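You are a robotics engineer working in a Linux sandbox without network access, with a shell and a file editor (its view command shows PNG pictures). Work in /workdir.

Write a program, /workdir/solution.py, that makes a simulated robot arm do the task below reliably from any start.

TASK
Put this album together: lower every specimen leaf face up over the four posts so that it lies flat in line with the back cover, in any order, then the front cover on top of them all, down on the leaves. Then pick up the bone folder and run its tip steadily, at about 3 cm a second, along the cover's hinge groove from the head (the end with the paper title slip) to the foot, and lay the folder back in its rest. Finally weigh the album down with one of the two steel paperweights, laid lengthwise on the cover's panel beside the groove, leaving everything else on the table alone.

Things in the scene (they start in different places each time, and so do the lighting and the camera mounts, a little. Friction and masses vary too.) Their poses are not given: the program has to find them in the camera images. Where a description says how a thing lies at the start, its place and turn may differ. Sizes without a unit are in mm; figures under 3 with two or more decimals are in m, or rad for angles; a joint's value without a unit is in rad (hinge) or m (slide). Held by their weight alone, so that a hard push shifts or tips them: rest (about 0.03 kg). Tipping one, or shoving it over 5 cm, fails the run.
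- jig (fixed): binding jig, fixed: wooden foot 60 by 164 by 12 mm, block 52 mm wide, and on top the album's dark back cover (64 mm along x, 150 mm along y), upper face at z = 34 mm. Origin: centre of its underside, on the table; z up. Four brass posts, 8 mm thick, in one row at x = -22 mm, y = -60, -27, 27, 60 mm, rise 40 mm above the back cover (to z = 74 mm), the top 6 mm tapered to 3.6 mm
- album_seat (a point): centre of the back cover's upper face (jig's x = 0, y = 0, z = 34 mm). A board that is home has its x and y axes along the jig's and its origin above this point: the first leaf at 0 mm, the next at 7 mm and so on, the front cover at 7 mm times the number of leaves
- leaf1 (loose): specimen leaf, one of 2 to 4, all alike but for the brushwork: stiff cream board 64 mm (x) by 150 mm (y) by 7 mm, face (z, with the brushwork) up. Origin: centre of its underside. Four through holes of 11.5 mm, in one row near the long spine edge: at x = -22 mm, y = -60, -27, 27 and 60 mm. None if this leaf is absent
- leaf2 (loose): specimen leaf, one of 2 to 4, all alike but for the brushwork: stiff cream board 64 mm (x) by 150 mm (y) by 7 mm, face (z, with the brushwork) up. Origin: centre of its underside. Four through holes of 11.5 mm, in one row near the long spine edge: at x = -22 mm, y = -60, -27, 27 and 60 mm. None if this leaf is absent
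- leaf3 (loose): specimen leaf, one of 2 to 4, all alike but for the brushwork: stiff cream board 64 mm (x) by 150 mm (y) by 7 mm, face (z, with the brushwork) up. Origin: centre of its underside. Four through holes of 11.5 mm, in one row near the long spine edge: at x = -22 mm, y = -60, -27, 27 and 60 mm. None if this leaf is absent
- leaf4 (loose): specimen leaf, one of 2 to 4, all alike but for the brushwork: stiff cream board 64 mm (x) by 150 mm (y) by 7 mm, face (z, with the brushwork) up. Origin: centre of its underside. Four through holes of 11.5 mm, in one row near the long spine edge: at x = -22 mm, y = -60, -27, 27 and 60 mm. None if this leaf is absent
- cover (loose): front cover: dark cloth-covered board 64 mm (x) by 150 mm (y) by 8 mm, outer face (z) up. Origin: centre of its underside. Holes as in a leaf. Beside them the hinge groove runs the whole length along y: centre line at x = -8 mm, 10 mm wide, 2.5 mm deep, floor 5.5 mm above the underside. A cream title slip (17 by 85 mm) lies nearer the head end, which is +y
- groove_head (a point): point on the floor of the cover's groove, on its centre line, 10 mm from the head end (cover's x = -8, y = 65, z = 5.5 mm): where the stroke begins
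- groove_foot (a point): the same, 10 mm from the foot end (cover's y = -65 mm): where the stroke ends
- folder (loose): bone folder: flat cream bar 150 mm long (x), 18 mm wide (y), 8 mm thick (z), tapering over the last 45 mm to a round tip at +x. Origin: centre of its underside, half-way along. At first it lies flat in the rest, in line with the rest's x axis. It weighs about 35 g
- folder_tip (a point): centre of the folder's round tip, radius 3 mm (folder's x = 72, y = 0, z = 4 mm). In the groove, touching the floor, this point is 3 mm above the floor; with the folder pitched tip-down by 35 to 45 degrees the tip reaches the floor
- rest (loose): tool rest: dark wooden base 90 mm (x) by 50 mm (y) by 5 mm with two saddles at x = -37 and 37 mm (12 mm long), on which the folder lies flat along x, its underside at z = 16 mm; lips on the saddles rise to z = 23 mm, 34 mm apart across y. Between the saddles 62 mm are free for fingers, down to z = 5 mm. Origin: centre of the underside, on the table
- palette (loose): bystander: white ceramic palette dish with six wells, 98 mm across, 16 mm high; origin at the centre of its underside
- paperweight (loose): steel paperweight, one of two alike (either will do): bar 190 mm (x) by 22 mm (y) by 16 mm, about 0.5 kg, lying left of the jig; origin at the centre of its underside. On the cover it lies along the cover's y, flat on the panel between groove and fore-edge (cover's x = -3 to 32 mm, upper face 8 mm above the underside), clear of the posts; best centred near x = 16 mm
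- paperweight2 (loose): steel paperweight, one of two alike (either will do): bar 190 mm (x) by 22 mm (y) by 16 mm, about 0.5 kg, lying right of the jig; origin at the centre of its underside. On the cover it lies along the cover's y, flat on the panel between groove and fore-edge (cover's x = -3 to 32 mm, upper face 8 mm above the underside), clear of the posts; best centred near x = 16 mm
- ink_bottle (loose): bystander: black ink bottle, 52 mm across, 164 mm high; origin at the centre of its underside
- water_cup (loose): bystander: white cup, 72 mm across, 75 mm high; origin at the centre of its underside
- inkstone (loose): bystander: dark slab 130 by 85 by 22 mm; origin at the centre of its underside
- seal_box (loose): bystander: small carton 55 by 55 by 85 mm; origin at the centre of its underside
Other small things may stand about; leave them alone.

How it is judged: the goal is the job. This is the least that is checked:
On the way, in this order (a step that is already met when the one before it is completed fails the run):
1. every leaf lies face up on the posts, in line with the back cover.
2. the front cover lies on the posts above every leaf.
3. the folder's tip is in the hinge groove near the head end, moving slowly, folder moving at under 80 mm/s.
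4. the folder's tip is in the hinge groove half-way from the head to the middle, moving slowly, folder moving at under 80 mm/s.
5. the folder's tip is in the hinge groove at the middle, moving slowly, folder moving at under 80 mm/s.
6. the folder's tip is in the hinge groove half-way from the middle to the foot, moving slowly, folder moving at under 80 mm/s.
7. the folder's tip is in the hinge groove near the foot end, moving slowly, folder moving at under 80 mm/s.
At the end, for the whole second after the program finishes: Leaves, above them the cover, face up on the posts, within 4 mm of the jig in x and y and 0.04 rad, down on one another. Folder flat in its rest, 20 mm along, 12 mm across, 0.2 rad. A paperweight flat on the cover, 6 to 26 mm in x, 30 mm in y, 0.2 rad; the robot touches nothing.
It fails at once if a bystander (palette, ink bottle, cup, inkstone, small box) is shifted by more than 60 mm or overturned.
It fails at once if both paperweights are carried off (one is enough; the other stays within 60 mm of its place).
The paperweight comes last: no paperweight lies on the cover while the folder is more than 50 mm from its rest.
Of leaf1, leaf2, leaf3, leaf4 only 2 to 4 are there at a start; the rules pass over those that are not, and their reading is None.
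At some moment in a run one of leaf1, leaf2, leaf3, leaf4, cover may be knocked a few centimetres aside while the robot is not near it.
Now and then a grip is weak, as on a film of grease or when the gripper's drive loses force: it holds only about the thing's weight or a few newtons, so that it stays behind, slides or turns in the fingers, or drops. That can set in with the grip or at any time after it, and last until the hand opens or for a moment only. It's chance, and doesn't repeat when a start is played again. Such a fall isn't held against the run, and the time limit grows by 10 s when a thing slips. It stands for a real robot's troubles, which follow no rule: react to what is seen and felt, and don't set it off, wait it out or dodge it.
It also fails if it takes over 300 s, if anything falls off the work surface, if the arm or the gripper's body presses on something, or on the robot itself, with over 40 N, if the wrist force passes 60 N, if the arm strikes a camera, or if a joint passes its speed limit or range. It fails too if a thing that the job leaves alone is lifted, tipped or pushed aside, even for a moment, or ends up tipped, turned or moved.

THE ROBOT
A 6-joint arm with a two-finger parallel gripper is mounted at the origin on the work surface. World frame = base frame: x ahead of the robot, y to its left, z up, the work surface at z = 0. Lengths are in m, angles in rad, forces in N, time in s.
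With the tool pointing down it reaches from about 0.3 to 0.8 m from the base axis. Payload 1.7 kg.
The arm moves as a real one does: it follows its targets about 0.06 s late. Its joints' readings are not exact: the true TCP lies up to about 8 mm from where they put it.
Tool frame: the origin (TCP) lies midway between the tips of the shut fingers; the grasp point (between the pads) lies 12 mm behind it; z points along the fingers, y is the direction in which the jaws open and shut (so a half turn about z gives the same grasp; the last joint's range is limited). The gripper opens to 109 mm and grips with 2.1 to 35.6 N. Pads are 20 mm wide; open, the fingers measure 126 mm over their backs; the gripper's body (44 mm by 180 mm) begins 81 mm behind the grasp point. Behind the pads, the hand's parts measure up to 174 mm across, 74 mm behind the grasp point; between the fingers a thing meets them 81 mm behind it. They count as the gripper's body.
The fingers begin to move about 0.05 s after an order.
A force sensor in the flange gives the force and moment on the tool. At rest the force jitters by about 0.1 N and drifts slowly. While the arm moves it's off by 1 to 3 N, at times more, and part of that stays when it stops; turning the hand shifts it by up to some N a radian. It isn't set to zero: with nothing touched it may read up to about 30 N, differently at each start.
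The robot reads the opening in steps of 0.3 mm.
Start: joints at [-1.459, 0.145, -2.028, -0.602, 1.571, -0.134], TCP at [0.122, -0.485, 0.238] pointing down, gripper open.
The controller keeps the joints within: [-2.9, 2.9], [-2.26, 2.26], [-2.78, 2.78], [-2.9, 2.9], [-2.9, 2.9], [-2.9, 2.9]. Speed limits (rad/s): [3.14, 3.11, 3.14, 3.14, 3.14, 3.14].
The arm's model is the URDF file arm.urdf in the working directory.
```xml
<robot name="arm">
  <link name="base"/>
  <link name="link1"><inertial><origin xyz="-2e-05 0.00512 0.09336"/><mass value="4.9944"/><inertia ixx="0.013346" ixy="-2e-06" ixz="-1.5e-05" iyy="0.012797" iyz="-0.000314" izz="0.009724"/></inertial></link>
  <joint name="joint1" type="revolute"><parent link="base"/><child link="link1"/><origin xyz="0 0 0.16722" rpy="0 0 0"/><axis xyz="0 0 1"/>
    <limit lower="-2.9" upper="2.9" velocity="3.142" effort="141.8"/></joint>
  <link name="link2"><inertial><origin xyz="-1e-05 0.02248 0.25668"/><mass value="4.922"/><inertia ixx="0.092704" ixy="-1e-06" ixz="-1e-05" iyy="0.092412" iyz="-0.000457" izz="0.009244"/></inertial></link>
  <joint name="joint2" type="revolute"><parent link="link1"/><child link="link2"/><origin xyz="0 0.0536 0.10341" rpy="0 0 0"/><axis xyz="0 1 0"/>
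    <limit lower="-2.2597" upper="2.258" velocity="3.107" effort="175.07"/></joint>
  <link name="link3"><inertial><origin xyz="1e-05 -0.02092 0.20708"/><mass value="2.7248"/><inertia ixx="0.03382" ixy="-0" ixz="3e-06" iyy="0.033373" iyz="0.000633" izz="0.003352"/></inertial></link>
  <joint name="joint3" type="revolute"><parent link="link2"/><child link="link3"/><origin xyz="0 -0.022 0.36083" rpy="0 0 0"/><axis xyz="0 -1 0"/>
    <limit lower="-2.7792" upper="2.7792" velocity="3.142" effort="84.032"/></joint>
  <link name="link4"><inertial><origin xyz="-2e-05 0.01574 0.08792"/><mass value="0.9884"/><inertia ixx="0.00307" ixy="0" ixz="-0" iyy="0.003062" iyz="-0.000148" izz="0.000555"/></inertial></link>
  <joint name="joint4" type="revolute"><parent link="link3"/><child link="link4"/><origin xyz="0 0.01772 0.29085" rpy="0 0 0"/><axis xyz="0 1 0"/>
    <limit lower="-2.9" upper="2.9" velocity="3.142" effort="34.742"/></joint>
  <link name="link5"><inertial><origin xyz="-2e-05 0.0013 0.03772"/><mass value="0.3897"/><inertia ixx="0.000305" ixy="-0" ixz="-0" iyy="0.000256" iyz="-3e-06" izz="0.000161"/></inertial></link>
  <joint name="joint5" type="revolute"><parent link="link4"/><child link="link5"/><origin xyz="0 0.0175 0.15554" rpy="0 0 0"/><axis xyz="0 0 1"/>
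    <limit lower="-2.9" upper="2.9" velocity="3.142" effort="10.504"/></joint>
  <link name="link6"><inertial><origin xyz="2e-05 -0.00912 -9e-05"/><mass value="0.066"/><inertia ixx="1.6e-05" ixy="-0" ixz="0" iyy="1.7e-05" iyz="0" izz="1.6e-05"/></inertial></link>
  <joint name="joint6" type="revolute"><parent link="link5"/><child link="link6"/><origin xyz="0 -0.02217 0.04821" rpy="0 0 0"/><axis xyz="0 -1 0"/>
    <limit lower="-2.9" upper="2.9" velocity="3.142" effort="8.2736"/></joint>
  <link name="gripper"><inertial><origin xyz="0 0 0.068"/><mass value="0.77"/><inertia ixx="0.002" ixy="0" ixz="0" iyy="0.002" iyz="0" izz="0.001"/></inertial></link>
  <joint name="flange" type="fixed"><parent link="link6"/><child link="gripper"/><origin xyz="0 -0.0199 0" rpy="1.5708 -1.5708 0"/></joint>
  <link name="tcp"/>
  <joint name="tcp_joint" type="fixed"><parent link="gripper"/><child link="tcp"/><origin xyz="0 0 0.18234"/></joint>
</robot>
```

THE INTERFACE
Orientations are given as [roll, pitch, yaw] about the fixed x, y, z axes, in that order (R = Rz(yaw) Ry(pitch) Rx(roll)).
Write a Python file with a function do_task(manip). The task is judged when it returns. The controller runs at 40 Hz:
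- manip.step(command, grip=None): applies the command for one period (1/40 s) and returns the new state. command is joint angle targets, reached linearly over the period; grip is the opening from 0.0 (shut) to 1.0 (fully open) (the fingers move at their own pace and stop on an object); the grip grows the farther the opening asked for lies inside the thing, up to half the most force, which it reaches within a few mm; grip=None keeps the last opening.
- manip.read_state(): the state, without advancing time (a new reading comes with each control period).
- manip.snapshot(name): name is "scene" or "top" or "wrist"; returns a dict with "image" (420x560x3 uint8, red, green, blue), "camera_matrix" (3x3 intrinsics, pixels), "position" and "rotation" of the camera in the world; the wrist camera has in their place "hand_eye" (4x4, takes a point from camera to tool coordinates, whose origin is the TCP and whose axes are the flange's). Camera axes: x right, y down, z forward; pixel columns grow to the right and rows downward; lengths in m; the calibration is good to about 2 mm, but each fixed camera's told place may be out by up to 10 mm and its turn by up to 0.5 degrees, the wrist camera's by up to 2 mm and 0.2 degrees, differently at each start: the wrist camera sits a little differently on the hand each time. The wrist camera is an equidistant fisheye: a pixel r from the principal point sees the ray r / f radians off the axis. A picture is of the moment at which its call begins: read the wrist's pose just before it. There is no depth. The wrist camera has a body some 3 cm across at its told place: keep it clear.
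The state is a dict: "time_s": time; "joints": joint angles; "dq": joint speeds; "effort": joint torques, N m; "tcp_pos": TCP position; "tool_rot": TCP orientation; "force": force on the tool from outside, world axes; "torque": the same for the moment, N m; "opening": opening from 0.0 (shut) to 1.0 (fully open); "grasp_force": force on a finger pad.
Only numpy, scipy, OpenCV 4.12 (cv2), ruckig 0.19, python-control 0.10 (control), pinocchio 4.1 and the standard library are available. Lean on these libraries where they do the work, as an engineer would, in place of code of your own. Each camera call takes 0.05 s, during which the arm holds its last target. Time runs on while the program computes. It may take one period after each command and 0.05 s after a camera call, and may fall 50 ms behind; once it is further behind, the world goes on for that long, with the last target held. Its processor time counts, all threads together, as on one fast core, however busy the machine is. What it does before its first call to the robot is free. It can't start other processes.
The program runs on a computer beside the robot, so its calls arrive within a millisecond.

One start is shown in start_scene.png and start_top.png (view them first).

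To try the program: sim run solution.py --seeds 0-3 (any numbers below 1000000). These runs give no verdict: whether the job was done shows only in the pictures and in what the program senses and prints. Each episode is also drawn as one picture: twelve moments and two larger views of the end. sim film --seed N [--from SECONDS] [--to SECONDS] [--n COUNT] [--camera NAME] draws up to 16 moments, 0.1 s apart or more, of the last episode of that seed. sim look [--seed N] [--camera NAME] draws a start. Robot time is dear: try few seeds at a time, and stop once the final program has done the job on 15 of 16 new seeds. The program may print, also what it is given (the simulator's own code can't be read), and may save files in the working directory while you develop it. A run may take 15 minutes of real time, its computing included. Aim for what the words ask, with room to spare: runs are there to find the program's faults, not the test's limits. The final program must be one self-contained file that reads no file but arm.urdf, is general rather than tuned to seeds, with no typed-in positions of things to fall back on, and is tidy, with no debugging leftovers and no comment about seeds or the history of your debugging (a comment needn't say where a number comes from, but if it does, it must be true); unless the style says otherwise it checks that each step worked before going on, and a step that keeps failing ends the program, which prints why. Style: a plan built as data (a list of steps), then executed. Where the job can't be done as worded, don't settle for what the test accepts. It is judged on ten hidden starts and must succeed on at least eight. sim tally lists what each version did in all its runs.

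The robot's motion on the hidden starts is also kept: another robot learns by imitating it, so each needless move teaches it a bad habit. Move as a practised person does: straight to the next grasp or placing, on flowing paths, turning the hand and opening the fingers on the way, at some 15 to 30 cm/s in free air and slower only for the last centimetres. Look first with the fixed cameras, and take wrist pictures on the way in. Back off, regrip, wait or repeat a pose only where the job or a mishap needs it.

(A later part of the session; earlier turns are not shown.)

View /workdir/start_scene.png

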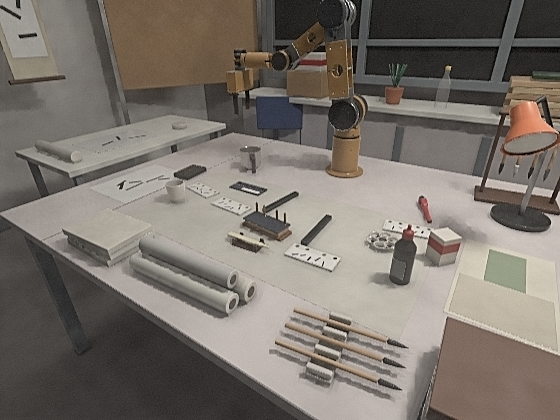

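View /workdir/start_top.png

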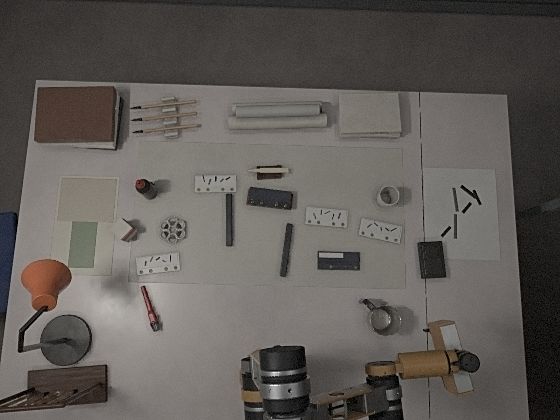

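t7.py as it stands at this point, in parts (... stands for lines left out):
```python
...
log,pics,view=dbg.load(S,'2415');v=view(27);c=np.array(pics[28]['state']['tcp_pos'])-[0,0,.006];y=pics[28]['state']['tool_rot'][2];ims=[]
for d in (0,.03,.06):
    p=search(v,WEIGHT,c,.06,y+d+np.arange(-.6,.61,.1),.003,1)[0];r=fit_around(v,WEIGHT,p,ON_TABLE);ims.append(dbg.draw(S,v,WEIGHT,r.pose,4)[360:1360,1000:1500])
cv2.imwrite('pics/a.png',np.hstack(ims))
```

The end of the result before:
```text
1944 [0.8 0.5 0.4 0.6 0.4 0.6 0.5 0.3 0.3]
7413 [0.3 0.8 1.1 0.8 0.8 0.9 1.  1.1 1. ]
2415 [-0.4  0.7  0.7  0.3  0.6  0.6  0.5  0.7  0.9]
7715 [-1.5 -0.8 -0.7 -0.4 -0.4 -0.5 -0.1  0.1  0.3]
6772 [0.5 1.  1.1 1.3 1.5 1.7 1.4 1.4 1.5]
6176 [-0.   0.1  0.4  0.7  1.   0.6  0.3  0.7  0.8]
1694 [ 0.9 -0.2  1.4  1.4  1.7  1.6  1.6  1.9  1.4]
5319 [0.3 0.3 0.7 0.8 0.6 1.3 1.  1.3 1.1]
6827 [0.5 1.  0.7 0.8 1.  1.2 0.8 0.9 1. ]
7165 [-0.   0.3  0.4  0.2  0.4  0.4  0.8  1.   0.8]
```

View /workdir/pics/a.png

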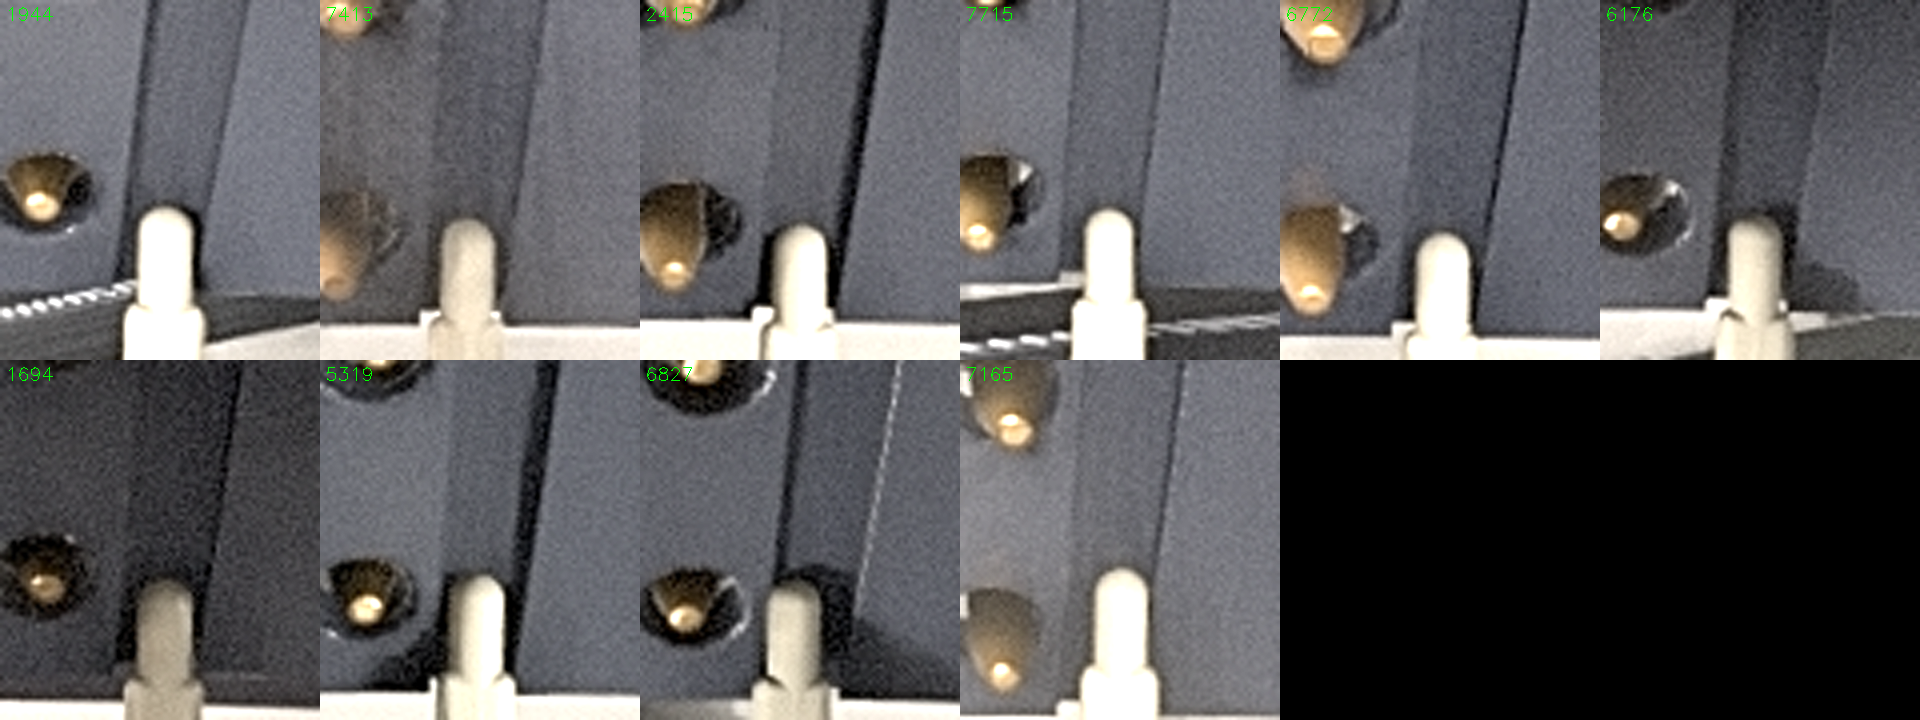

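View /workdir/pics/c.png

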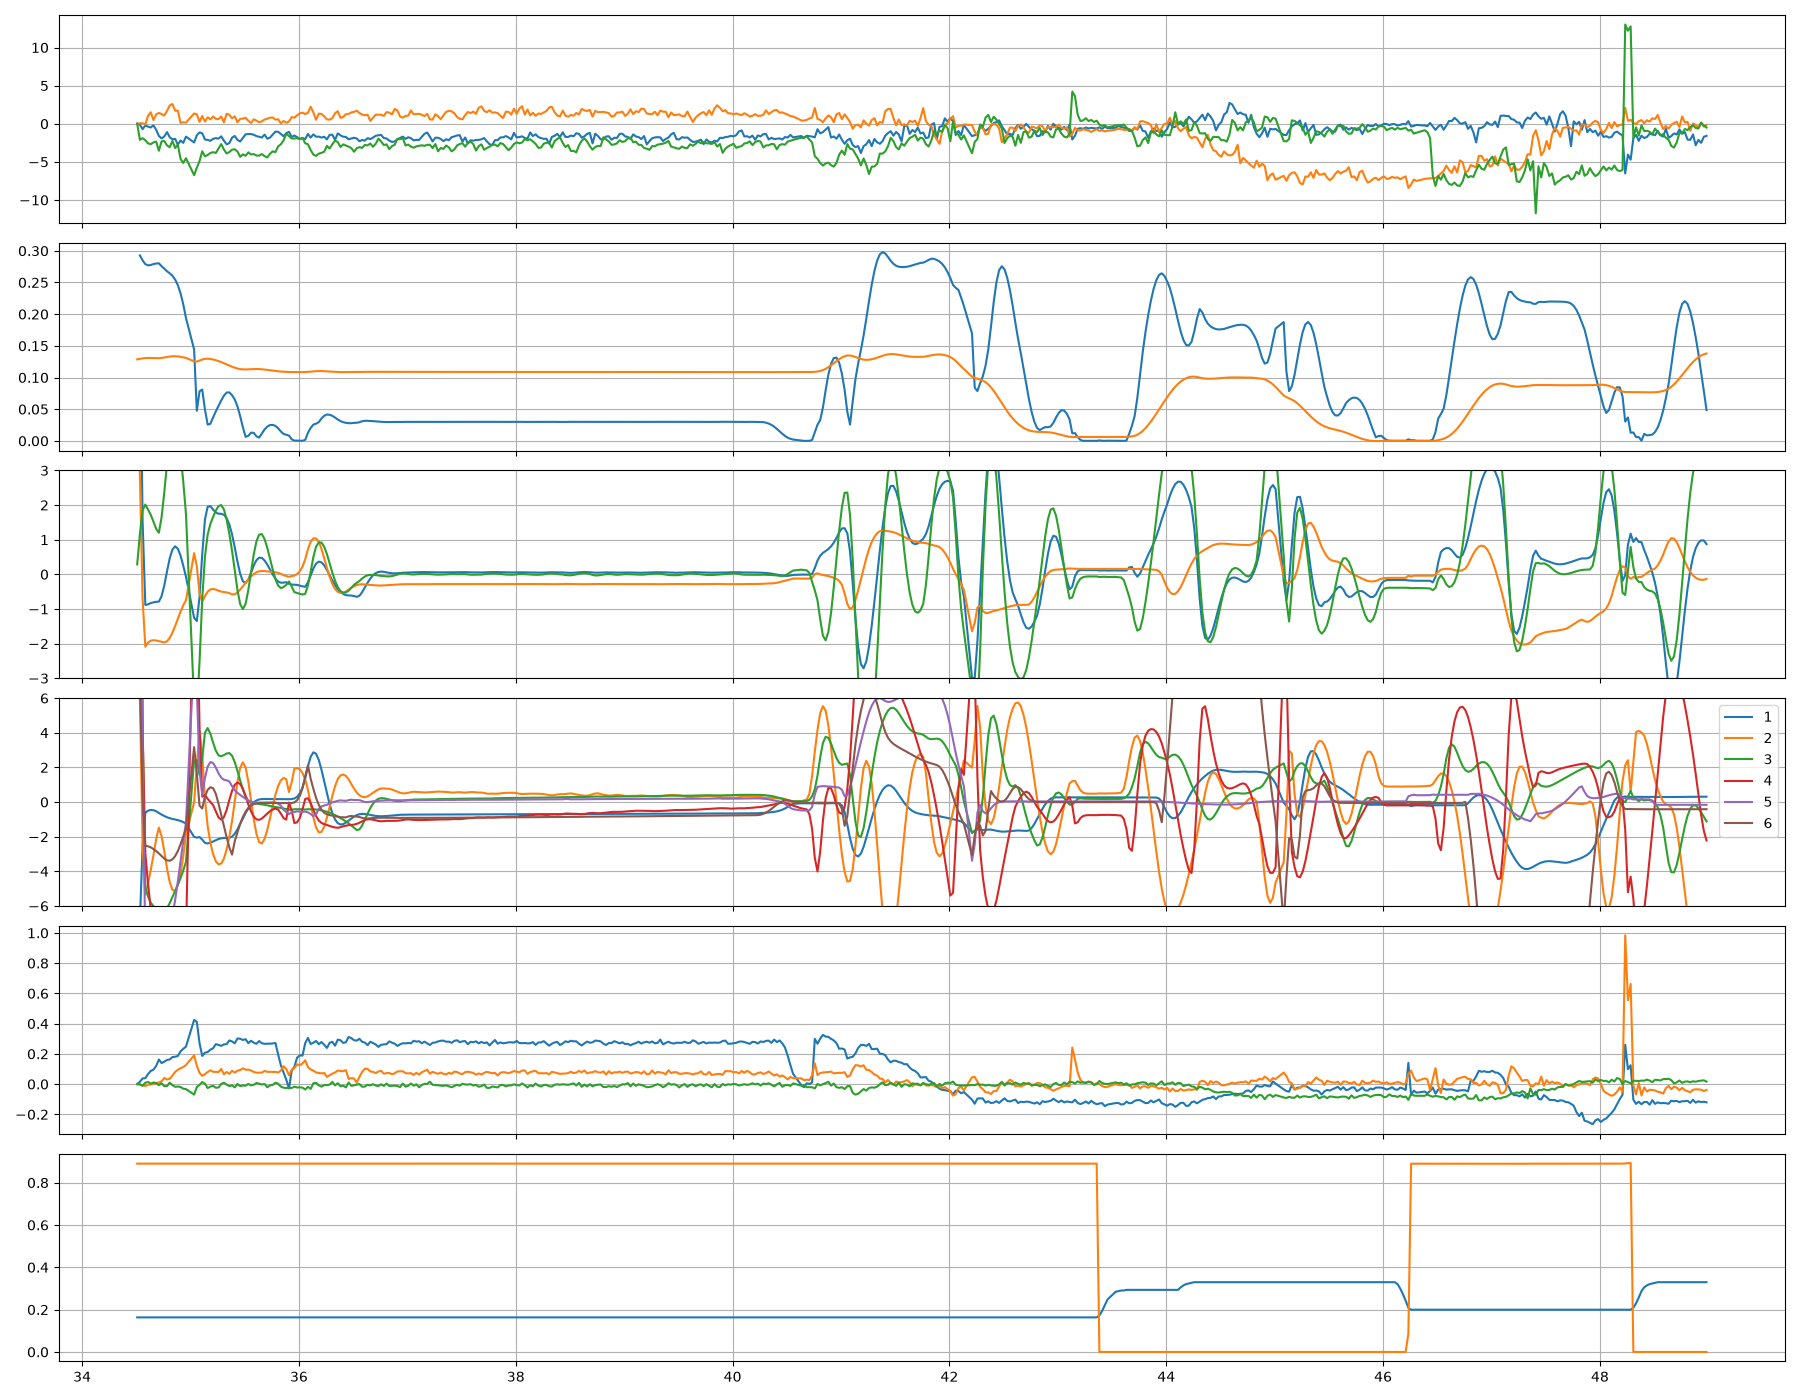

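```bash
cd /workdir; cat > t9.py <<'E'
import solution as S,dbg,cv2,numpy as np,glob
from solution import *
np.set_printoptions(precision=1,suppress=True,linewidth=200)
ims=[];C2=replace(COVER,edges=COVER.edges[COVER.edges['part']!=EXTRAS])
for tag in ('6827','7165','6176','5319','1694','2415'):
    log,pics,view=dbg.load(S,tag)
    I=[i for i,p in enumerate(pics) if p['name']=='wrist' and abs(p['state']['tool_rot'][1])>.6 and .14<p['state']['opening']<.18][-2:]
    ih=frame((.005,0,-.003 if tag!='7165' else .0045),(np.pi,0,0));e=view(I[1]).tool@ih
    c0=e@inv(frame(GROOVE_FOOT+(0,0,.001),(0,STROKE_PITCH,np.pi/2))@frame(-FOLDER_TIP))
    v=view(I[0]);f=fit(v,FOLDER,v.tool@ih,(.002,.001,1e-4,1e-3,1e-3,.02),(3,2,2));v2=view(I[1]);f2=fit(v2,FOLDER,v2.tool@ih,(.002,.001,1e-4,1e-3,1e-3,.02),(3,2,2))
    print(tag,'tip in tool',apply(inv(v.tool)@f.pose,FOLDER_TIP)*1e3,apply(inv(v2.tool)@f2.pose,FOLDER_TIP)*1e3,f.support,f2.support)
    v.hide(apply(v.tool@ih,FOLDER.corners()))
    for sh in (COVER,C2):
      for sp in ((0.002, 0.002, 0.001, 0.002, 0.002, 0.01),):
        r=fit_around(v,sh,c0,sp);print('  ',round(r.support,2),twist(inv(c0)@r.pose)*1e3)
    ims.append(dbg.draw(S,v,C2,r.pose,4)[200:1100,940:1560])
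cv2.imwrite('pics/a.png',np.hstack(ims[:3]))
E
python3 t9.py
```

View /workdir/pics/a.png

```text
6827 tip in tool [76.4 -0.  -7. ] [77. -0. -7.] 0.5392156862745098 0.4901960784313725
   0.81 [ 1.3 -4.2  0.   0.1 -0.  -2.4]
   0.81 [ 1.3 -4.2  0.   0.1 -0.  -2.3]
7165 tip in tool [76.3 -0.1  0.5] [76.4  0.2  0.5] 0.6136363636363636 0.4166666666666667
   0.74 [-3.1 -2.6  0.4  0.1  0.   0.3]
   0.74 [-3.1 -2.6  0.4  0.1  0.  -0.5]
6176 tip in tool [77.5 -0.4 -7. ] [76.4 -0.2 -7. ] 0.6372549019607843 0.6372549019607843
   0.87 [-0.  -1.   0.   0.  -0.  -2.3]
   0.87 [-0.  -1.   0.   0.  -0.  -2.4]
5319 tip in tool [77.2 -0.7 -7. ] [77.1  0.4 -7. ] 0.5277777777777778 0.2777777777777778
   0.99 [ 0.5 -0.2  0.6  0.1 -0.  -2.5]
   0.99 [ 0.5 -0.2  0.6  0.1 -0.  -2.5]
1694 tip in tool [76.7 -0.5 -7. ] [77.1 -0.2 -7. ] 0.588235294117647 0.5
   0.93 [-0.6  0.3  0.  -0.   0.   1.9]
   0.93 [-0.6  0.3  0.  -0.   0.   1.9]
2415 tip in tool [75.7  0.1 -7. ] [76.3  0.6 -7. ] 0.6127450980392156 0.41666666666666663
   0.87 [ 0.2 -1.3  0.5  0.1  0.  -4.3]
   0.87 [ 0.2 -1.3  0.5  0.1  0.  -4.3]
```

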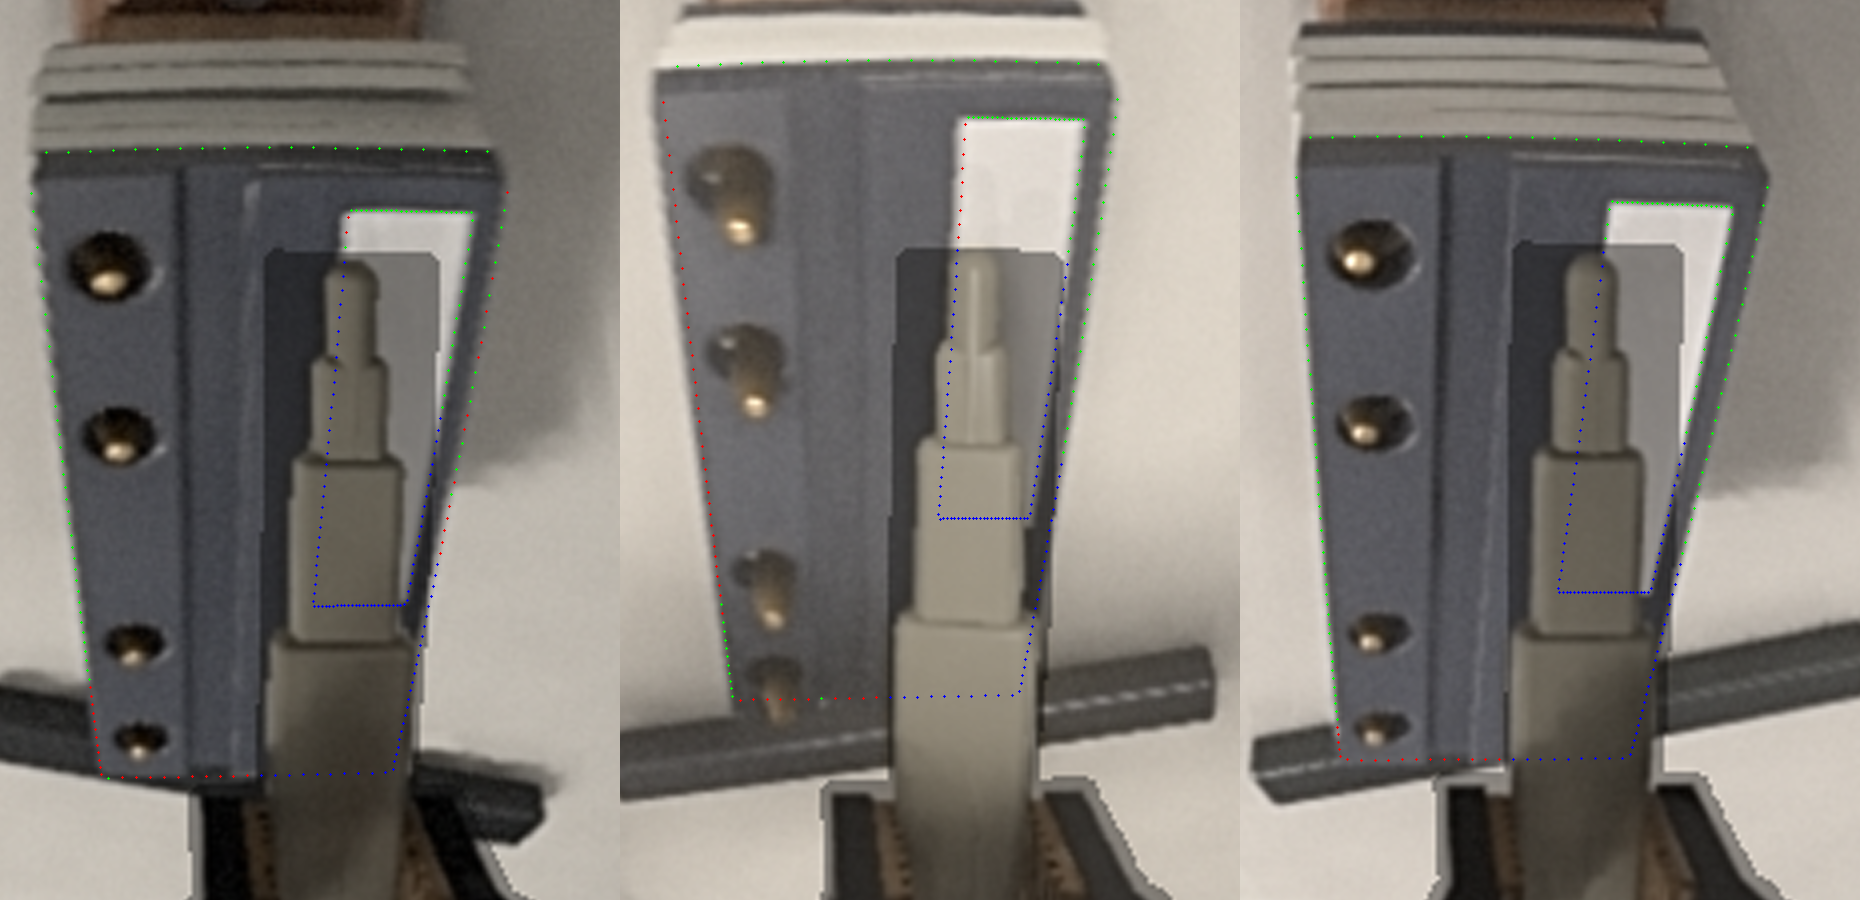

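```bash
cd /workdir; python3 - <<'E'
from ed import edit
edit('solution.py',
'''it may be tried again."""
''','''it may be tried again."""


class Hopeless(Exception):
    """The job cannot go on."""
''',
'[0, -8, 8, -16, 16, -24, 24] if self.long_axis','[0, -8, 8, -16, 16, -24, 24, -32, 32, -42, 42] if self.long_axis',
'along = np.arange(-0.045, 0.045, MM)','along = np.arange(-0.06, 0.06, MM)',
('def search_fallen','def find_bottles'),'''def search_fallen(view, shape, centre, heights):
    """Fits of a thing that may lie any way round, at any of the heights, and leaning on something."""
    yaws = np.arange(0, np.pi if shape is WEIGHT else 2 * np.pi, np.pi / 24)
    return [fit_leaning(view, shape, pose) for height in heights
            for pose in search(view, shape, np.r_[centre[:2], height], 0.15, yaws, 0.004, 4)]


def brushwork(view, pose):
    """The edges of the brushwork on a leaf; next to none if it lies face down."""
    xs, ys = np.arange(-12, 29) * MM, np.arange(-70, 71) * MM
    slope = view.slopes(pose @ frame((0, 0, LEAF_THICKNESS)), xs, ys, GREY)
    strength = np.linalg.norm(slope, axis=-1)
    row, column = (index[::3] for index in np.nonzero(strength > 0.09))
    out = np.c_[-slope[row, column] / strength[row, column, None], 0 * row]
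    points = np.c_[xs[column], ys[row], 0 * row + LEAF_THICKNESS]
    return edge_rows(points / MM, np.cross((0, 0, 1), out), out, 1, part=MARKS)


def as_held(view, shape, pose):
    """The shape to watch for slips by: its edges just as this picture shows them.

    What counts are the marks that keep their looks over any background.
    """
    edges = shape.edges.copy()
    if shape is LEAF:
        strokes = brushwork(view, pose)
        if len(strokes) > 20:
            edges["part"] = EXTRAS
            edges = np.r_[edges, strokes]
    elif shape is COVER:
        edges["part"][edges["part"] == OUTLINE] = EXTRAS
    else:
        edges["part"] = np.where(np.abs(edges["out"][:, 0]) > 0.7, MARKS, EXTRAS)
    _, gain, offset, _ = find_edges(view, replace(shape, edges=edges), pose, 2)
    edges["point"] += edges["out"] * (offset / (gain * (edges["out"] @ pose[:3, :3].T)).sum(1))[:, None]
    return replace(shape, edges=edges[np.isfinite(offset)])


''',
'''    leans = [(0, 0.3), (0, -0.3), (0, 0.6), (0, -0.6)]
    leans += [(0.3, 0), (-0.3, 0)] if shape.long_axis else [(0, 0.15), (0, -0.15)]
''','''    leans = [(0, 0.3), (0, -0.3), (0, 0.6), (0, -0.6)]
    leans += [(0.3, 0), (-0.3, 0), (0.6, 0), (-0.6, 0)] if shape.long_axis else [(0, 0.15), (0, -0.15)]
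''',
'table + np.array(heights), 0.12)','table + np.array(heights))',
'''        thing.lost = False
        return True
''','''        if shape is LEAF and len(brushwork(view, thing.pose)) < 5:
            raise Hopeless("a leaf has fallen face down, and the hand cannot turn it over")
        thing.lost = False
        return True
''',
'''        if self.spot_lost(thing, 0.8) or''','''        self.arm.wait(0.4)      # until it lies still
        if self.spot_lost(thing, 0.8) or''',
'''        if max(unmoved, found.support) < 0.3:''','''        if max(unmoved, found.support) < 0.3 and support(view, self.held.shape, expected) < 0.3:''',
'''class Binder:''','''Grasp = namedtuple("Grasp", "tool gap hover careful")


class Binder:''',
('    def grasp_pose','    def near_bottle'),'''    def grasp_pose(self, thing, flip, shift):
        """The hand's pose for a grasp. A thing that lies askew is taken deeper, as the table allows."""
        shape = thing.shape
        depth = FINGER_Z if shape is FOLDER and thing.base != SADDLE_Z else shape.grip_z
        tool = (thing.pose @ frame(rpy=(0, 0, shape.long_axis * np.pi / 2))
                @ frame((shape.grip_shift + shift, 0, depth - 0.003 * thing.askew), (np.pi, 0, flip)))
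        if not thing.askew:
            return tool
        lean = np.arcsin(tool[2, 1])
        low_pad = frame((0, -np.sign(lean) * shape.width / 2, 0))
        tool = tool @ low_pad @ frame(rpy=(np.sign(lean) * np.clip(abs(lean) - 0.15, 0, 0.3), 0, 0)) @ inv(low_pad)
        lowest = apply(tool, fingertips(shape.width, FINGER_GAP))[:, 2].min()
        return tool @ frame((0, 0, -max(0, self.table_z(tool) + FINGER_Z - lowest)))

    def choose_flip(self, thing):
        """Which way round to grasp: with the camera over the posts or the tip, where the arm can."""
        costs = {}
        for flip in (0, np.pi):
            tool = self.grasp_pose(thing, flip, 0)
            if self.arm.can_reach(tool, 0.08):
                turn = abs(self.arm.coordinates(tool)[5] - self.arm.goal[5])
                barred = all(self.near_bottle(self.grasp_pose(thing, flip, shift)) for shift in thing.shape.shifts[:7])
                costs[flip] = (turn if thing.shape is WEIGHT else flip) + 10 * barred
        if not costs:
            raise Hopeless(f"the {thing.shape.name} is out of reach")
        return min(costs, key=costs.get)

    def choose_grasp(self, thing, flip, view=None):
        """The grasp nearest the middle that keeps clear of known things and of clutter in the view."""
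        shape, options = thing.shape, []
        crowding = clutter(view, thing.pose, shape, shape.shifts) if view and shape.long_axis else 0 * shape.shifts
        for shift, crowd in zip(shape.shifts, crowding):
            tool = self.grasp_pose(thing, flip, shift)
            cost = 2.5 * abs(shift) + crowd + 2 * self.near_bottle(tool)
            for gap in (FINGER_GAP, FINGER_GAP / 2):
                rise = self.obstacle_height(thing, apply(tool, fingertips(shape.width, gap)))
                careful = thing.askew or rise > 0 or gap < FINGER_GAP
                options.append((cost + (rise > 0) + 0.3 * (gap < FINGER_GAP),
                                Grasp(tool, gap, max(0.022, rise + 0.012), careful)))
        cost, grasp = min(options, key=lambda option: option[0])
        if cost > 0.03: print("   grasp", round(cost, 2), (inv(thing.pose) @ grasp.tool)[:3, 3].round(3), grasp[1:])
        return grasp

    def obstacle_height(self, thing, tips):
        """By how much the album, the rest or a paperweight stands above fingertips put down on it."""
        boxes = [(self.jig.pose, (0.064, 0.164, self.seat()[2, 3] - self.jig.pose[2, 3]))]
        boxes += [(weight.pose, WEIGHT.size) for weight in self.weights[:2] if weight is not thing]
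        if thing.base != SADDLE_Z:
            boxes.append((self.rest.pose, (*REST.size[:2], 0.023)))
        rise = 0.0
        for pose, (length, width, height) in boxes:
            local = apply(inv(pose), tips)
            inside = np.all(np.abs(local[:, :2]) < np.array([length, width]) / 2 + 0.0015, axis=1)
            rise = np.max(height - local[inside, 2], initial=rise)
        return rise

''',
('    def approach','    def tool_for'),'''    def approach(self, thing):
        """Bring the open fingers down round a thing, measuring it on the way in."""
        arm, shape = self.arm, thing.shape
        flip = self.choose_flip(thing)
        grasp = self.choose_grasp(thing, flip)
        if apart(grasp.tool, arm.tool) < 0.025 and abs(arm.coordinates(grasp.tool)[5] - arm.goal[5]) < 0.2:
            self.hover(grasp, shape, 0.022)
            arm.blend(0.1)
        else:
            self.set_off(grasp.tool, max(TRAVEL_Z, grasp.tool[2, 3] + 0.06), min(arm.height + 0.015, POST_TOP - 0.015))
            arm.run(lambda: arm.height > POST_TOP + 0.005)
            arm.open_to(shape.width + 2 * grasp.gap)
            arm.blend(0.1 if grasp.careful or apart(grasp.tool, self.jig.pose) < 0.12 else 0.5)
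            self.hover(grasp, shape)
            arm.wait(0.35)
        for look in range(3):
            view = self.wrist_view()
            found = self.locate(view, thing, 0.06, 0.6)
            print("   look", shape.name, round(found.support, 2), (twist(inv(thing.pose) @ found.pose) * 1e3).round(1), round(arm.height, 3))
            if found.support < 0.45 or self.is_another(thing, found.pose):
                thing.lost = True
                raise Mishap(f"the {shape.name} is not where it was expected")
            surprise = shape.shift(found.pose, thing.pose)
            if shape.long_axis and not thing.askew:
                self.note_table(found.pose, thing.pose)
            thing.pose = found.pose
            grasp = self.choose_grasp(thing, flip, view)
            if not arm.can_reach(grasp.tool, 0.025):
                raise Mishap(f"the {shape.name} needs the hand the other way round")
            if surprise < 0.035 and (look or shape is not WEIGHT or found.support > 0.7):
                break
            arm.brake()
            self.hover(grasp, shape, 0.03)
            arm.blend(0.1)
        self.hover(grasp, shape)
        self.descend(thing, grasp)

    def hover(self, grasp, shape, extra=0.0):
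        self.arm.open_to(shape.width + 2 * grasp.gap)
        self.arm.move(grasp.tool @ frame((0, 0, -grasp.hover - extra)), speed=BRISK)

    def descend(self, thing, grasp):
        """The last centimetres of a grasp. A board is thin, so its height is measured once more."""
        arm, tool = self.arm, grasp.tool
        arm.run(lambda: arm.to_go(XY + TURN) < 0.005 and arm.to_go(Z) < (0.005 if grasp.careful else 0.03))
        arm.move(tool, speed=SLOW if grasp.careful else GENTLE)
        if thing.shape.long_axis and not grasp.careful:
            arm.run(lambda: arm.to_go(Z) < 0.014)
            found = fit(self.wrist_view(), thing.shape, thing.pose, CLOSE_UP, (3, 2, 2))
            print("   look2", round(found.support, 2), (twist(inv(thing.pose) @ found.pose) * 1e3).round(1))
            if found.support > 0.5:
                tool = raised(tool, np.clip(found.pose[2, 3] - thing.pose[2, 3], -0.0015, 0.002))
                thing.pose = found.pose
                arm.move(tool, Z, GENTLE)
        if arm.feel_down(4 if grasp.careful else 6):
            print("   touched", arm.height - tool[2, 3])
            arm.move_to_height(arm.height + 0.002)
            arm.wait(0.4)
            if arm.height > tool[2, 3] + 0.008:
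                thing.lost = True
                raise Mishap(f"a finger met something beside the {thing.shape.name}")

    def close_on(self, thing):
        """Close the fingers on a thing, a second time if the grip feels weak."""
        arm, width, opening = self.arm, thing.shape.width, self.arm.opening
        for last in (False, True):
            arm.open_to(width - 0.010)
            arm.wait(0.5, lambda: arm.state["grasp_force"] > 12)
            arm.wait(0.05)
            found = abs(arm.opening - width) < 0.004
            if found and (last or arm.state["grasp_force"] > 8):
                return
            print("   reopen", arm.opening, arm.state["grasp_force"])
            arm.open_to(opening)
            arm.wait(0.3)
            if not found:
                thing.lost = True
                raise Mishap(f"the fingers missed the {thing.shape.name}")

    def pick(self, thing):
        """Take a thing in hand, unless it is there already, and measure how it sits."""
        arm, shape = self.arm, thing.shape
        if self.held is thing:
            return
        self.approach(thing)
        self.close_on(thing)
        view = self.wrist_view()
        if shape.long_axis and thing.askew:
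            expected = thing.pose
            found = fit_around(view, shape, expected, ANYHOW[1])
        else:
            expected = arm.tool @ between_pads(inv(arm.tool) @ thing.pose)
            found = fit(view, shape, expected, CLOSE_UP if shape.long_axis else ALONG_ONLY, (4, 3, 2))
        print("   inhand", round(found.support, 2), (twist(inv(expected) @ found.pose) * 1e3).round(1), round(arm.opening, 4), round(arm.state["grasp_force"], 1))
        thing.pose = found.pose if found.support > 0.4 else expected
        self.held, self.held_shape = thing, as_held(view, shape, thing.pose)
        self.in_hand, self.picked_from = inv(arm.tool) @ thing.pose, arm.tool
        arm.held_width = arm.opening

''',
'''Grasp = namedtuple("Grasp", "tool gap hover careful")
''','''# The hand's pose, the gap beside each finger, the height from which to come down, and whether to creep.
Grasp = namedtuple("Grasp", "tool gap hover careful")


def fingertips(width, gap):
    """Points round the two fingertips, in the tool frame, when they are open for a grasp."""
    return np.array([(x, side * (width / 2 + gap + y), 0)
                     for x in (-0.01, 0, 0.01) for y in (0, 0.0085) for side in (1, -1)])


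def between_pads(pose):
    """A thing's pose in the tool frame once the pads have centred it and set it straight."""
    quarter_turns = np.round(yaw_of(pose) / (np.pi / 2))
    pose = frame(rpy=(0, 0, quarter_turns * np.pi / 2 - yaw_of(pose))) @ pose
    pose[1, 3] = 0
    return pose
''',
'ANYHOW = {','ALONG_ONLY = (0.002, 1e-5, 1e-5, 1e-4, 1e-4, 1e-4)\nANYHOW = {',
('    def measure_jig','    def thread'),'''    def measure_jig(self):
        """Come in from the side, so that the held board leaves the posts in sight, and fit the jig."""
        for aside in (0.038, 0.055, 0.075):
            self.carry(self.seat() @ frame((aside if self.in_hand[1, 0] > 0 else -aside - 0.047, 0, 0)))
            self.arm.blend(0.06)
            view = self.wrist_view()
            self.check_hold(view)
            self.hide_held(view)
            found = self.locate(view, self.jig, 0.05, 0.1)
            print("   jig", round(found.support, 2), (twist(inv(self.jig.pose) @ found.pose) * 1e3).round(1))
            if found.support > 0.45:
                surprise, self.jig.pose = apart(found.pose, self.jig.pose), found.pose
                if surprise < 0.02:
                    self.jig_measured = True
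                    self.table_points.append(found.pose[:3, 3])
                    return
        raise Mishap("the wrist camera does not show the jig")

''',
('''        arm.run(lambda: arm.to_go() < 0.008)

        view''','''        zero = arm.lift(10)'''),'''        arm.blend(0.25)
        arm.move(raised(start, 0.005), speed=BRISK)
        arm.blend(0.05)

        view = self.wrist_view()
        if self.check_hold(view):
            raise Mishap("the folder has shifted in the fingers")
        self.hide_held(view)
        found = fit_around(view, COVER, self.cover.pose, CLOSE_UP)
        print("   cover", round(found.support, 2), (twist(inv(self.cover.pose) @ found.pose) * 1e3).round(1))
        if found.support > 0.5:
            self.cover.pose = found.pose
        start = self.tool_for(self.folder_at(GROOVE_HEAD))
        arm.move(start, XY + TURN, GENTLE)
        arm.move(raised(start, -0.007), Z, SLOW)
        arm.wait(0.2)
''',
'''            thing.pose = best(fits).pose
''','''            if apart(thing.pose, best(fits).pose) > 0.012: print("   KNOCK", twist(inv(thing.pose) @ best(fits).pose).round(3))
            thing.pose = best(fits).pose
''',
'''        print("   hold", shape.name, round(unmoved, 2))''','''        print("   hold", shape.name, round(unmoved, 2), round(support(view, self.held.shape, expected), 2))''',
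('    def execute','NOTHING') if 0 else '''        """Do one step, again if need be; returns whether it worked."""''','''        """Do one step, again if need be."""''',
'''                return True
            except Mishap''','''                return
            except Mishap''',
'''        self.arm.held_width = None
        self.arm.brake()
        return False
''','''        raise Hopeless(f"the step '{name}' failed {ATTEMPTS} times")
''',
'raise Mishap(f"the top camera','raise Hopeless(f"the top camera',
)
s=open('solution.py').read();s=s[:s.index('def do_task')]+'''def do_task(manip):
    try:
        binder = Binder(manip)
        for step in binder.make_plan():
            binder.execute(*step)
        print("The album is bound.")
    except Hopeless as reason:
        print(f"Stopped: {reason}.")
''';open('solution.py','w').write(s)
E
sim run dev.py --seeds 12-17 > out.txt;  grep -vE "look2|hold (leaf|cover)|inhand|seat F|look leaf (1.0|0.9)" out.txt| cut -c1-220; python3 tips.py 6
```

View /workdir/pics/a.png

```text
seed 12: ran (45.09 s, 0.77 s of it while the program computed)
  peaks (forces smoothed over 0.04 s; joint_speed as a share of its limit): {'wrist_N': 7.67, 'joint_speed': 0.47}
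  printed:
      0.1 s  stack leaf 1
       jig 0.78 [-1.9 -1.6  1.  -0.8 -0.3  5.7]
       placed 1.0 [ -0.7  -0.1  -0.1 -10.3   5.9  -1.1]
      8.1 s  stack leaf 2
       placed 1.0 [-0.2 -0.  -0.1  0.5 10.4  1.9]
     14.6 s  stack leaf 3
       placed 0.98 [-0.1  0.1  0.1  6.8  1.  -0. ]
     19.9 s  stack the cover
       look cover 1.0 [-4.  -2.2 -1.2  0.1 -0.1  8.8] 0.082
       placed 1.0 [-0.1 -0.1  0.1  3.5  8.6  1.8]
     25.5 s  crease the hinge
       look folder 0.76 [-1.6  1.9 -1.   0.  -0.   7.4] 0.081
       hold folder 0.24 0.19
       slip? 0.67 [-0.7  0.  -0.7 -0.  45.5  0.1]
       cover 0.78 [-1.5 -1.3  0.2 -0.3 -0.  -0.9]
       groove True -0.0029
       sunk 9.27730376166376e-05
       hold folder 0.1 0.15
       slip? 0.67 [ -0.6  -0.   -0.1   0.  -24.1  -0.1]
     35.6 s  put the folder back
       hold folder 0.29 0.42
       slip? 0.57 [ -1.1   0.1   0.1  -0.  -11.8   0.2]
       rest 0.88 [-8.  -0.5 -1.   0.   0.   3. ]
       set down True -0.0003
       folder 0.85 [-0.4 -1.1  0.1  0.  -2.8 -2.4]
     38.1 s  weigh the album down
       look paperweight 1.0 [-2.7 -1.8  0.7 -0.   0.   6.1] 0.085
       set down False -0.0004
       weight 0.66 [-0.2  0.  -0.  -0.  -0.  -1.7]
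    The album is bound.
    tag 2986 end 43.7417
seed 13: ran (45.28 s, 0.76 s of it while the program computed)
  peaks (forces smoothed over 0.04 s; joint_speed as a share of its limit): {'wrist_N': 13.18, 'joint_speed': 0.63}
  printed:
      0.1 s  stack leaf 1
       jig 0.8 [-1.9 -5.  -1.  -0.4 -0.4  8. ]
       seat True [-0.2 -0.1  1.7  0.  -0.1 -0.1]
       placed 0.99 [  0.3  -0.2   1.5 -12.5  11.   -0.8]
      8.2 s  stack leaf 2
       placed 0.99 [-0.2 -0.   0.  -7.4  7.2 -0.1]
     13.6 s  stack leaf 3
       placed 1.0 [-0.1 -0.2 -0.  -6.3  3.8  0. ]
     19.2 s  stack the cover
       look cover 1.0 [ -5.2  -7.3  -0.    0.1  -0.  -12.9] 0.08
       placed 1.0 [ 0.  -0.1  0.1  0.6 -0.9 -1.1]
     25.9 s  crease the hinge
       look folder 0.95 [-4.4  2.9 -1.1 -0.  -0.   5.2] 0.082
       hold folder 0.85 0.58
       cover 1.0 [ 1.3 -1.3  0.5  0.   0.1 -0.3]
       groove True -0.0026
       sunk 0.0011992055834241172
       hold folder 0.4 0.17
       slip? 0.45 [  -0.8    0.1    0.2   -0.1 -138.     0.8]
     35.4 s  put the folder back
       hold folder 0.95 0.56
       rest 0.96 [-11.8  -0.7  -1.1   0.    0.  -30.9]
       set down True -0.0003
       folder 0.97 [ 0.2 -0.8 -0.  -0.  -2.2 -3.1]
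     37.8 s  weigh the album down
       look paperweight 1.0 [ 1.2  1.3 -0.3  0.  -0.   2. ] 0.085
       set down False -0.0006
       weight 0.89 [ 0.5  0.8 -0.   0.   0.  -4.3]
    The album is bound.
    tag 0474 end 43.9333
seed 14: ran (53.32 s, 0.84 s of it while the program computed)
  peaks (forces smoothed over 0.04 s; joint_speed as a share of its limit): {'wrist_N': 6.8, 'joint_speed': 0.57}
  printed:
      0.1 s  stack leaf 1
       jig 0.76 [ 1.  -0.4  0.1 -0.2  0.  10.7]
       seat True [-0.3  0.2  0.8 -0.2 -0.   0.2]
       placed 0.99 [-0.2  0.3  1.2  6.4  3.8 -0.8]
      7.7 s  stack leaf 2
       placed 0.99 [-0.2  0.4  0.4 10.9  1.5 -0.9]
     13.7 s  stack leaf 3
       placed 0.97 [-0.   0.1 -0.1  9.   0.1 -0.2]
     20.6 s  stack leaf 4
       placed 0.99 [-0.2  0.  -1.2  0.7 -2.3 -0.9]
     27.5 s  stack the cover
       look cover 0.75 [ 2.   2.3 -0.   0.5 -0.1 -1.7] 0.081
       grasp 0.07 [0.    0.    0.004] (0.007, 0.022, False)
       placed 1.0 [-0.  -0.1  0.  -5.6  6.4  0.8]
     33.4 s  crease the hinge
       look folder 0.83 [-1.6 -0.1 -0.4 -0.  -0.   4.4] 0.082
       hold folder 0.62 0.53
       slip? 0.76 [-0.3 -0.   0.6  0.   3.3  0.1]
       cover 0.84 [ 0.1 -4.4  0.1  0.3  0.  -4. ]
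       groove True -0.0002
       sunk 0.0011782782743192278
       hold folder 0.33 0.19
       slip? 0.48 [-0.8  0.  -0.9 -0.  35.  -0.4]
     42.8 s  put the folder back
       hold folder 0.43 0.39
       slip? 0.52 [-1.7  0.  -1.3 -0.  53.9 -0.5]
       rest 0.89 [-1.4  0.4 -0.4  0.   0.  57.6]
       set down False -0.0
       folder 0.69 [ 0.2 -0.2  0.1 -0.  -3.6 -4.8]
     45.5 s  weigh the album down
       look paperweight 1.0 [ 2.4 -3.   0.6 -0.   0.  -1.3] 0.085
       set down False -0.0004
       weight 0.61 [-0.4 -0.3  0.  -0.   0.  -3.1]
    The album is bound.
    tag 3860 end 51.8917
seed 15: ran (47.58 s, 0.78 s of it while the program computed)
  peaks (forces smoothed over 0.04 s; joint_speed as a share of its limit): {'wrist_N': 27.38, 'joint_speed': 0.4}
  printed:
      0.1 s  stack leaf 1
       touched -0.0015406283038184188
       jig 0.74 [-1.1 -0.9  4.1 -0.8 -0.   1.1]
       placed 0.99 [-0.5 -0.  -0.2 -7.3 -0.4 -0.9]
      8.2 s  stack leaf 2
       look leaf 0.87 [-3.7 -3.7 -0.1  0.1  0.   3.2] 0.081
       touched -0.00037568325322995255
       placed 1.0 [-0.  -0.  -0.6  4.3 -4.7  0.2]
     14.8 s  stack leaf 3
       look leaf 0.89 [-2.6 -2.9 -1.2 -0.1  0.5  6.4] 0.082
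       touched -0.00018412630176475528
       placed 1.0 [-0.1  0.   0.2  3.3 -5.9  0.2]
     21.6 s  stack the cover
       look cover 0.75 [-0.2 -2.5 -1.2  0.   0.2  6.6] 0.082
       touched -0.0010255414248015139
       placed 0.99 [-0.1 -0.1 -0.5 -7.2 -0.9 -0.4]
     27.4 s  crease the hinge
       look folder 0.76 [-3.1  1.6 -1.2  0.  -0.   3.5] 0.081
       hold folder 0.83 0.25
       cover 0.84 [-1.2 -1.9  0.6  0.   0.  -2.9]
       groove True -0.0031
       sunk 0.0027373710427241273
       hold folder 0.22 0.14
       slip? 0.44 [  1.1   0.   -0.2  -0.  -34.6  -0.2]
     37.3 s  put the folder back
       hold folder 0.06 0.36
       slip? 0.83 [   1.7    0.1   -0.9   -0.  -100.9    0. ]
       rest 0.93 [ -0.5  -1.9  -1.2   0.    0.  -37.7]
       set down True 0.0012
       folder 0.5 [ 2.  -0.8  0.   0.  -2.3  7.6]
     40.0 s  weigh the album down
       look paperweight 0.9 [  1.2   2.1   1.9   0.   -0.  -13.4] 0.085
       set down False -0.0004
       weight 0.48 [ 0.6 -0.2 -0.   0.   0.   4. ]
    The album is bound.
    tag 4320 end 46.2333
seed 16: ran (52.6 s, 0.72 s of it while the program computed)
  peaks (forces smoothed over 0.04 s; joint_speed as a share of its limit): {'wrist_N': 8.85, 'joint_speed': 0.65}
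  printed:
      0.1 s  stack leaf 1
       jig 0.78 [-2.3 -3.7 -0.3 -0.5 -0.3 10.3]
       seat True [-0.8 -0.1  0.5 -0.1  1.8 -0.2]
       placed 1.0 [ -0.4  -0.4   0.1 -12.1   5.1  -0.5]
      8.0 s  stack leaf 2
       seat True [-0.7  0.   0.8 -0.   2.4  0. ]
       placed 1.0 [ 0.1  0.1  0.9 -5.1  4.8 -1.9]
     14.6 s  stack leaf 3
       touched -0.0016526674526250403
       seat True [-0.6 -0.   0.2 -0.2  2.6  0. ]
       placed 1.0 [-0.1 -0.1  0.  -8.   4.  -1.9]
     20.1 s  stack leaf 4
       placed 1.0 [-0.1 -0.1 -0.3  2.2  1.7 -1.2]
     26.7 s  stack the cover
       look cover 0.94 [-4.6 -6.5 -0.3  0.1  0.1  2.6] 0.081
       placed 1.0 [ 0.3 -0.   0.4  0.4  4.6 -0. ]
     32.6 s  crease the hinge
       look folder 0.96 [-2.5  4.1 -1.5 -0.  -0.   0. ] 0.081
       hold folder 0.31 0.17
       slip? 0.46 [ 0.5  0.   0.5  0.  -9.1  0.3]
       cover 0.89 [ 0.8 -1.3  0.6 -0.3  0.1 -1.2]
       groove True -0.0019
       sunk 0.0005750354324667808
       hold folder 0.15 0.1
       slip? 0.5 [ -1.9   0.1  -1.6  -0.  124.8  -0.2]
     42.3 s  put the folder back
       hold folder 0.46 0.25
       slip? 0.69 [-0.5  0.  -1.1 -0.  15.1 -0.3]
       rest 0.86 [  1.3   0.2  -1.5   0.    0.  -23.4]
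       set down True -0.0001
       folder 0.84 [-0.2 -0.7  0.  -0.  -3.   2.1]
     45.1 s  weigh the album down
       look paperweight 1.0 [ 4.7  5.7 -1.   0.  -0.   3.7] 0.085
       set down False 0.0
       weight 0.78 [ 0.4  0.5 -0.   0.   0.   3.9]
    The album is bound.
    tag 7942 end 51.25
seed 17: ran (54.51 s, 0.73 s of it while the program computed)
  peaks (forces smoothed over 0.04 s; joint_speed as a share of its limit): {'wrist_N': 6.8, 'joint_speed': 0.45}
  printed:
      0.1 s  stack leaf 1
       jig 0.7 [-3.  -4.3  0.9 -0.3 -0.2  8. ]
       seat True [-0.9 -0.1  0.4 -0.2  2.5  0.1]
       placed 0.99 [-0.3 -0.1  0.3 -9.4  6.2  0.1]
      8.4 s  stack leaf 2
       placed 0.98 [-0.2  0.1  0.   4.7  2.7  0.1]
     14.5 s  stack leaf 3
       placed 1.0 [-0.1  0.   0.3  1.8  1.4 -1. ]
     20.3 s  stack the cover
       look cover 1.0 [-0.5  0.1 -0.3  0.6 -0.2 -0.3] 0.081
       placed 1.0 [ -0.1  -0.    0.1 -12.9   2.7  -0.8]
     26.7 s  crease the hinge
       look folder 0.99 [-1.5  2.2 -0.1  0.  -0.   8.8] 0.082
       hold folder 0.9 0.42
       cover 1.0 [ 1.2 -1.9 -0.1  0.9 -0.   1.8]
       groove False -0.007
             the folder's tip did not bear on the groove
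     32.7 s  crease the hinge
       hold folder 0.29 0.17
       slip? 0.71 [   0.8    0.1    0.3   -0.  -114.9    0.1]
       rest 0.95 [-5.7  6.1 -0.1  0.   0.  -1.5]
       set down False -0.0007
       folder 0.97 [ 0.4 -0.3  0.1  0.  -4.5 -0.2]
       look folder 0.98 [-0.1  0.2  0.6 -1.1  4.7 -1.6] 0.05
       hold folder 0.82 0.44
       cover 1.0 [ 1.   0.8 -0.1  0.6 -0.1 -5. ]
       groove True -0.0009
       sunk 0.002313400395296677
       hold folder 0.59 0.2
       slip? 0.68 [  0.6   0.1  -0.   -0.  -90.4   0.3]
     44.5 s  put the folder back
       hold folder 1.0 0.44
       rest 0.96 [ 0.2 -0.2  0.   0.   0.  -3.3]
       set down True -0.0001
       folder 0.97 [ 0.1 -0.6  0.1  0.  -4.8 -4. ]
     46.9 s  weigh the album down
       look paperweight 1.0 [-3.  -0.6  0.2 -0.   0.   4.4] 0.085
       set down False -0.0001
       weight 1.0 [ 0.  -0.6 -0.  -0.  -0.  -3. ]
    The album is bound.
    tag 5297 end 53.1583
seed 12 drawn, picture: /workdir/pics/film_34_12.png
seed 13 drawn, picture: /workdir/pics/film_34_13.png
seed 14 drawn, picture: /workdir/pics/film_34_14.png
seed 15 drawn, picture: /workdir/pics/film_34_15.png
seed 16 drawn, picture: /workdir/pics/film_34_16.png
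seed 17 drawn, picture: /workdir/pics/film_34_17.png
6 run
0474 [-0.4 -1.5  0.   0.1  0.5  0.2  0.5  0.2  0.5]
2986 [ 0.3 -0.1 -0.5 -0.1 -0.1 -0.   0.2  0.5  0.5]
3860 [0.3 0.7 0.6 0.6 0.7 0.6 0.6 0.8 0.9]
4320 [1.9 1.6 2.  2.2 2.3 2.5 2.7 2.4 0.4]
7942 [ 0.1 -0.5  0.7  0.6  0.6  0.7  0.5  0.7  1.1]
5297 [ 0.  -0.6 -0.3 -0.  -0.5  0.3  0.6  0.6  0.6]
```

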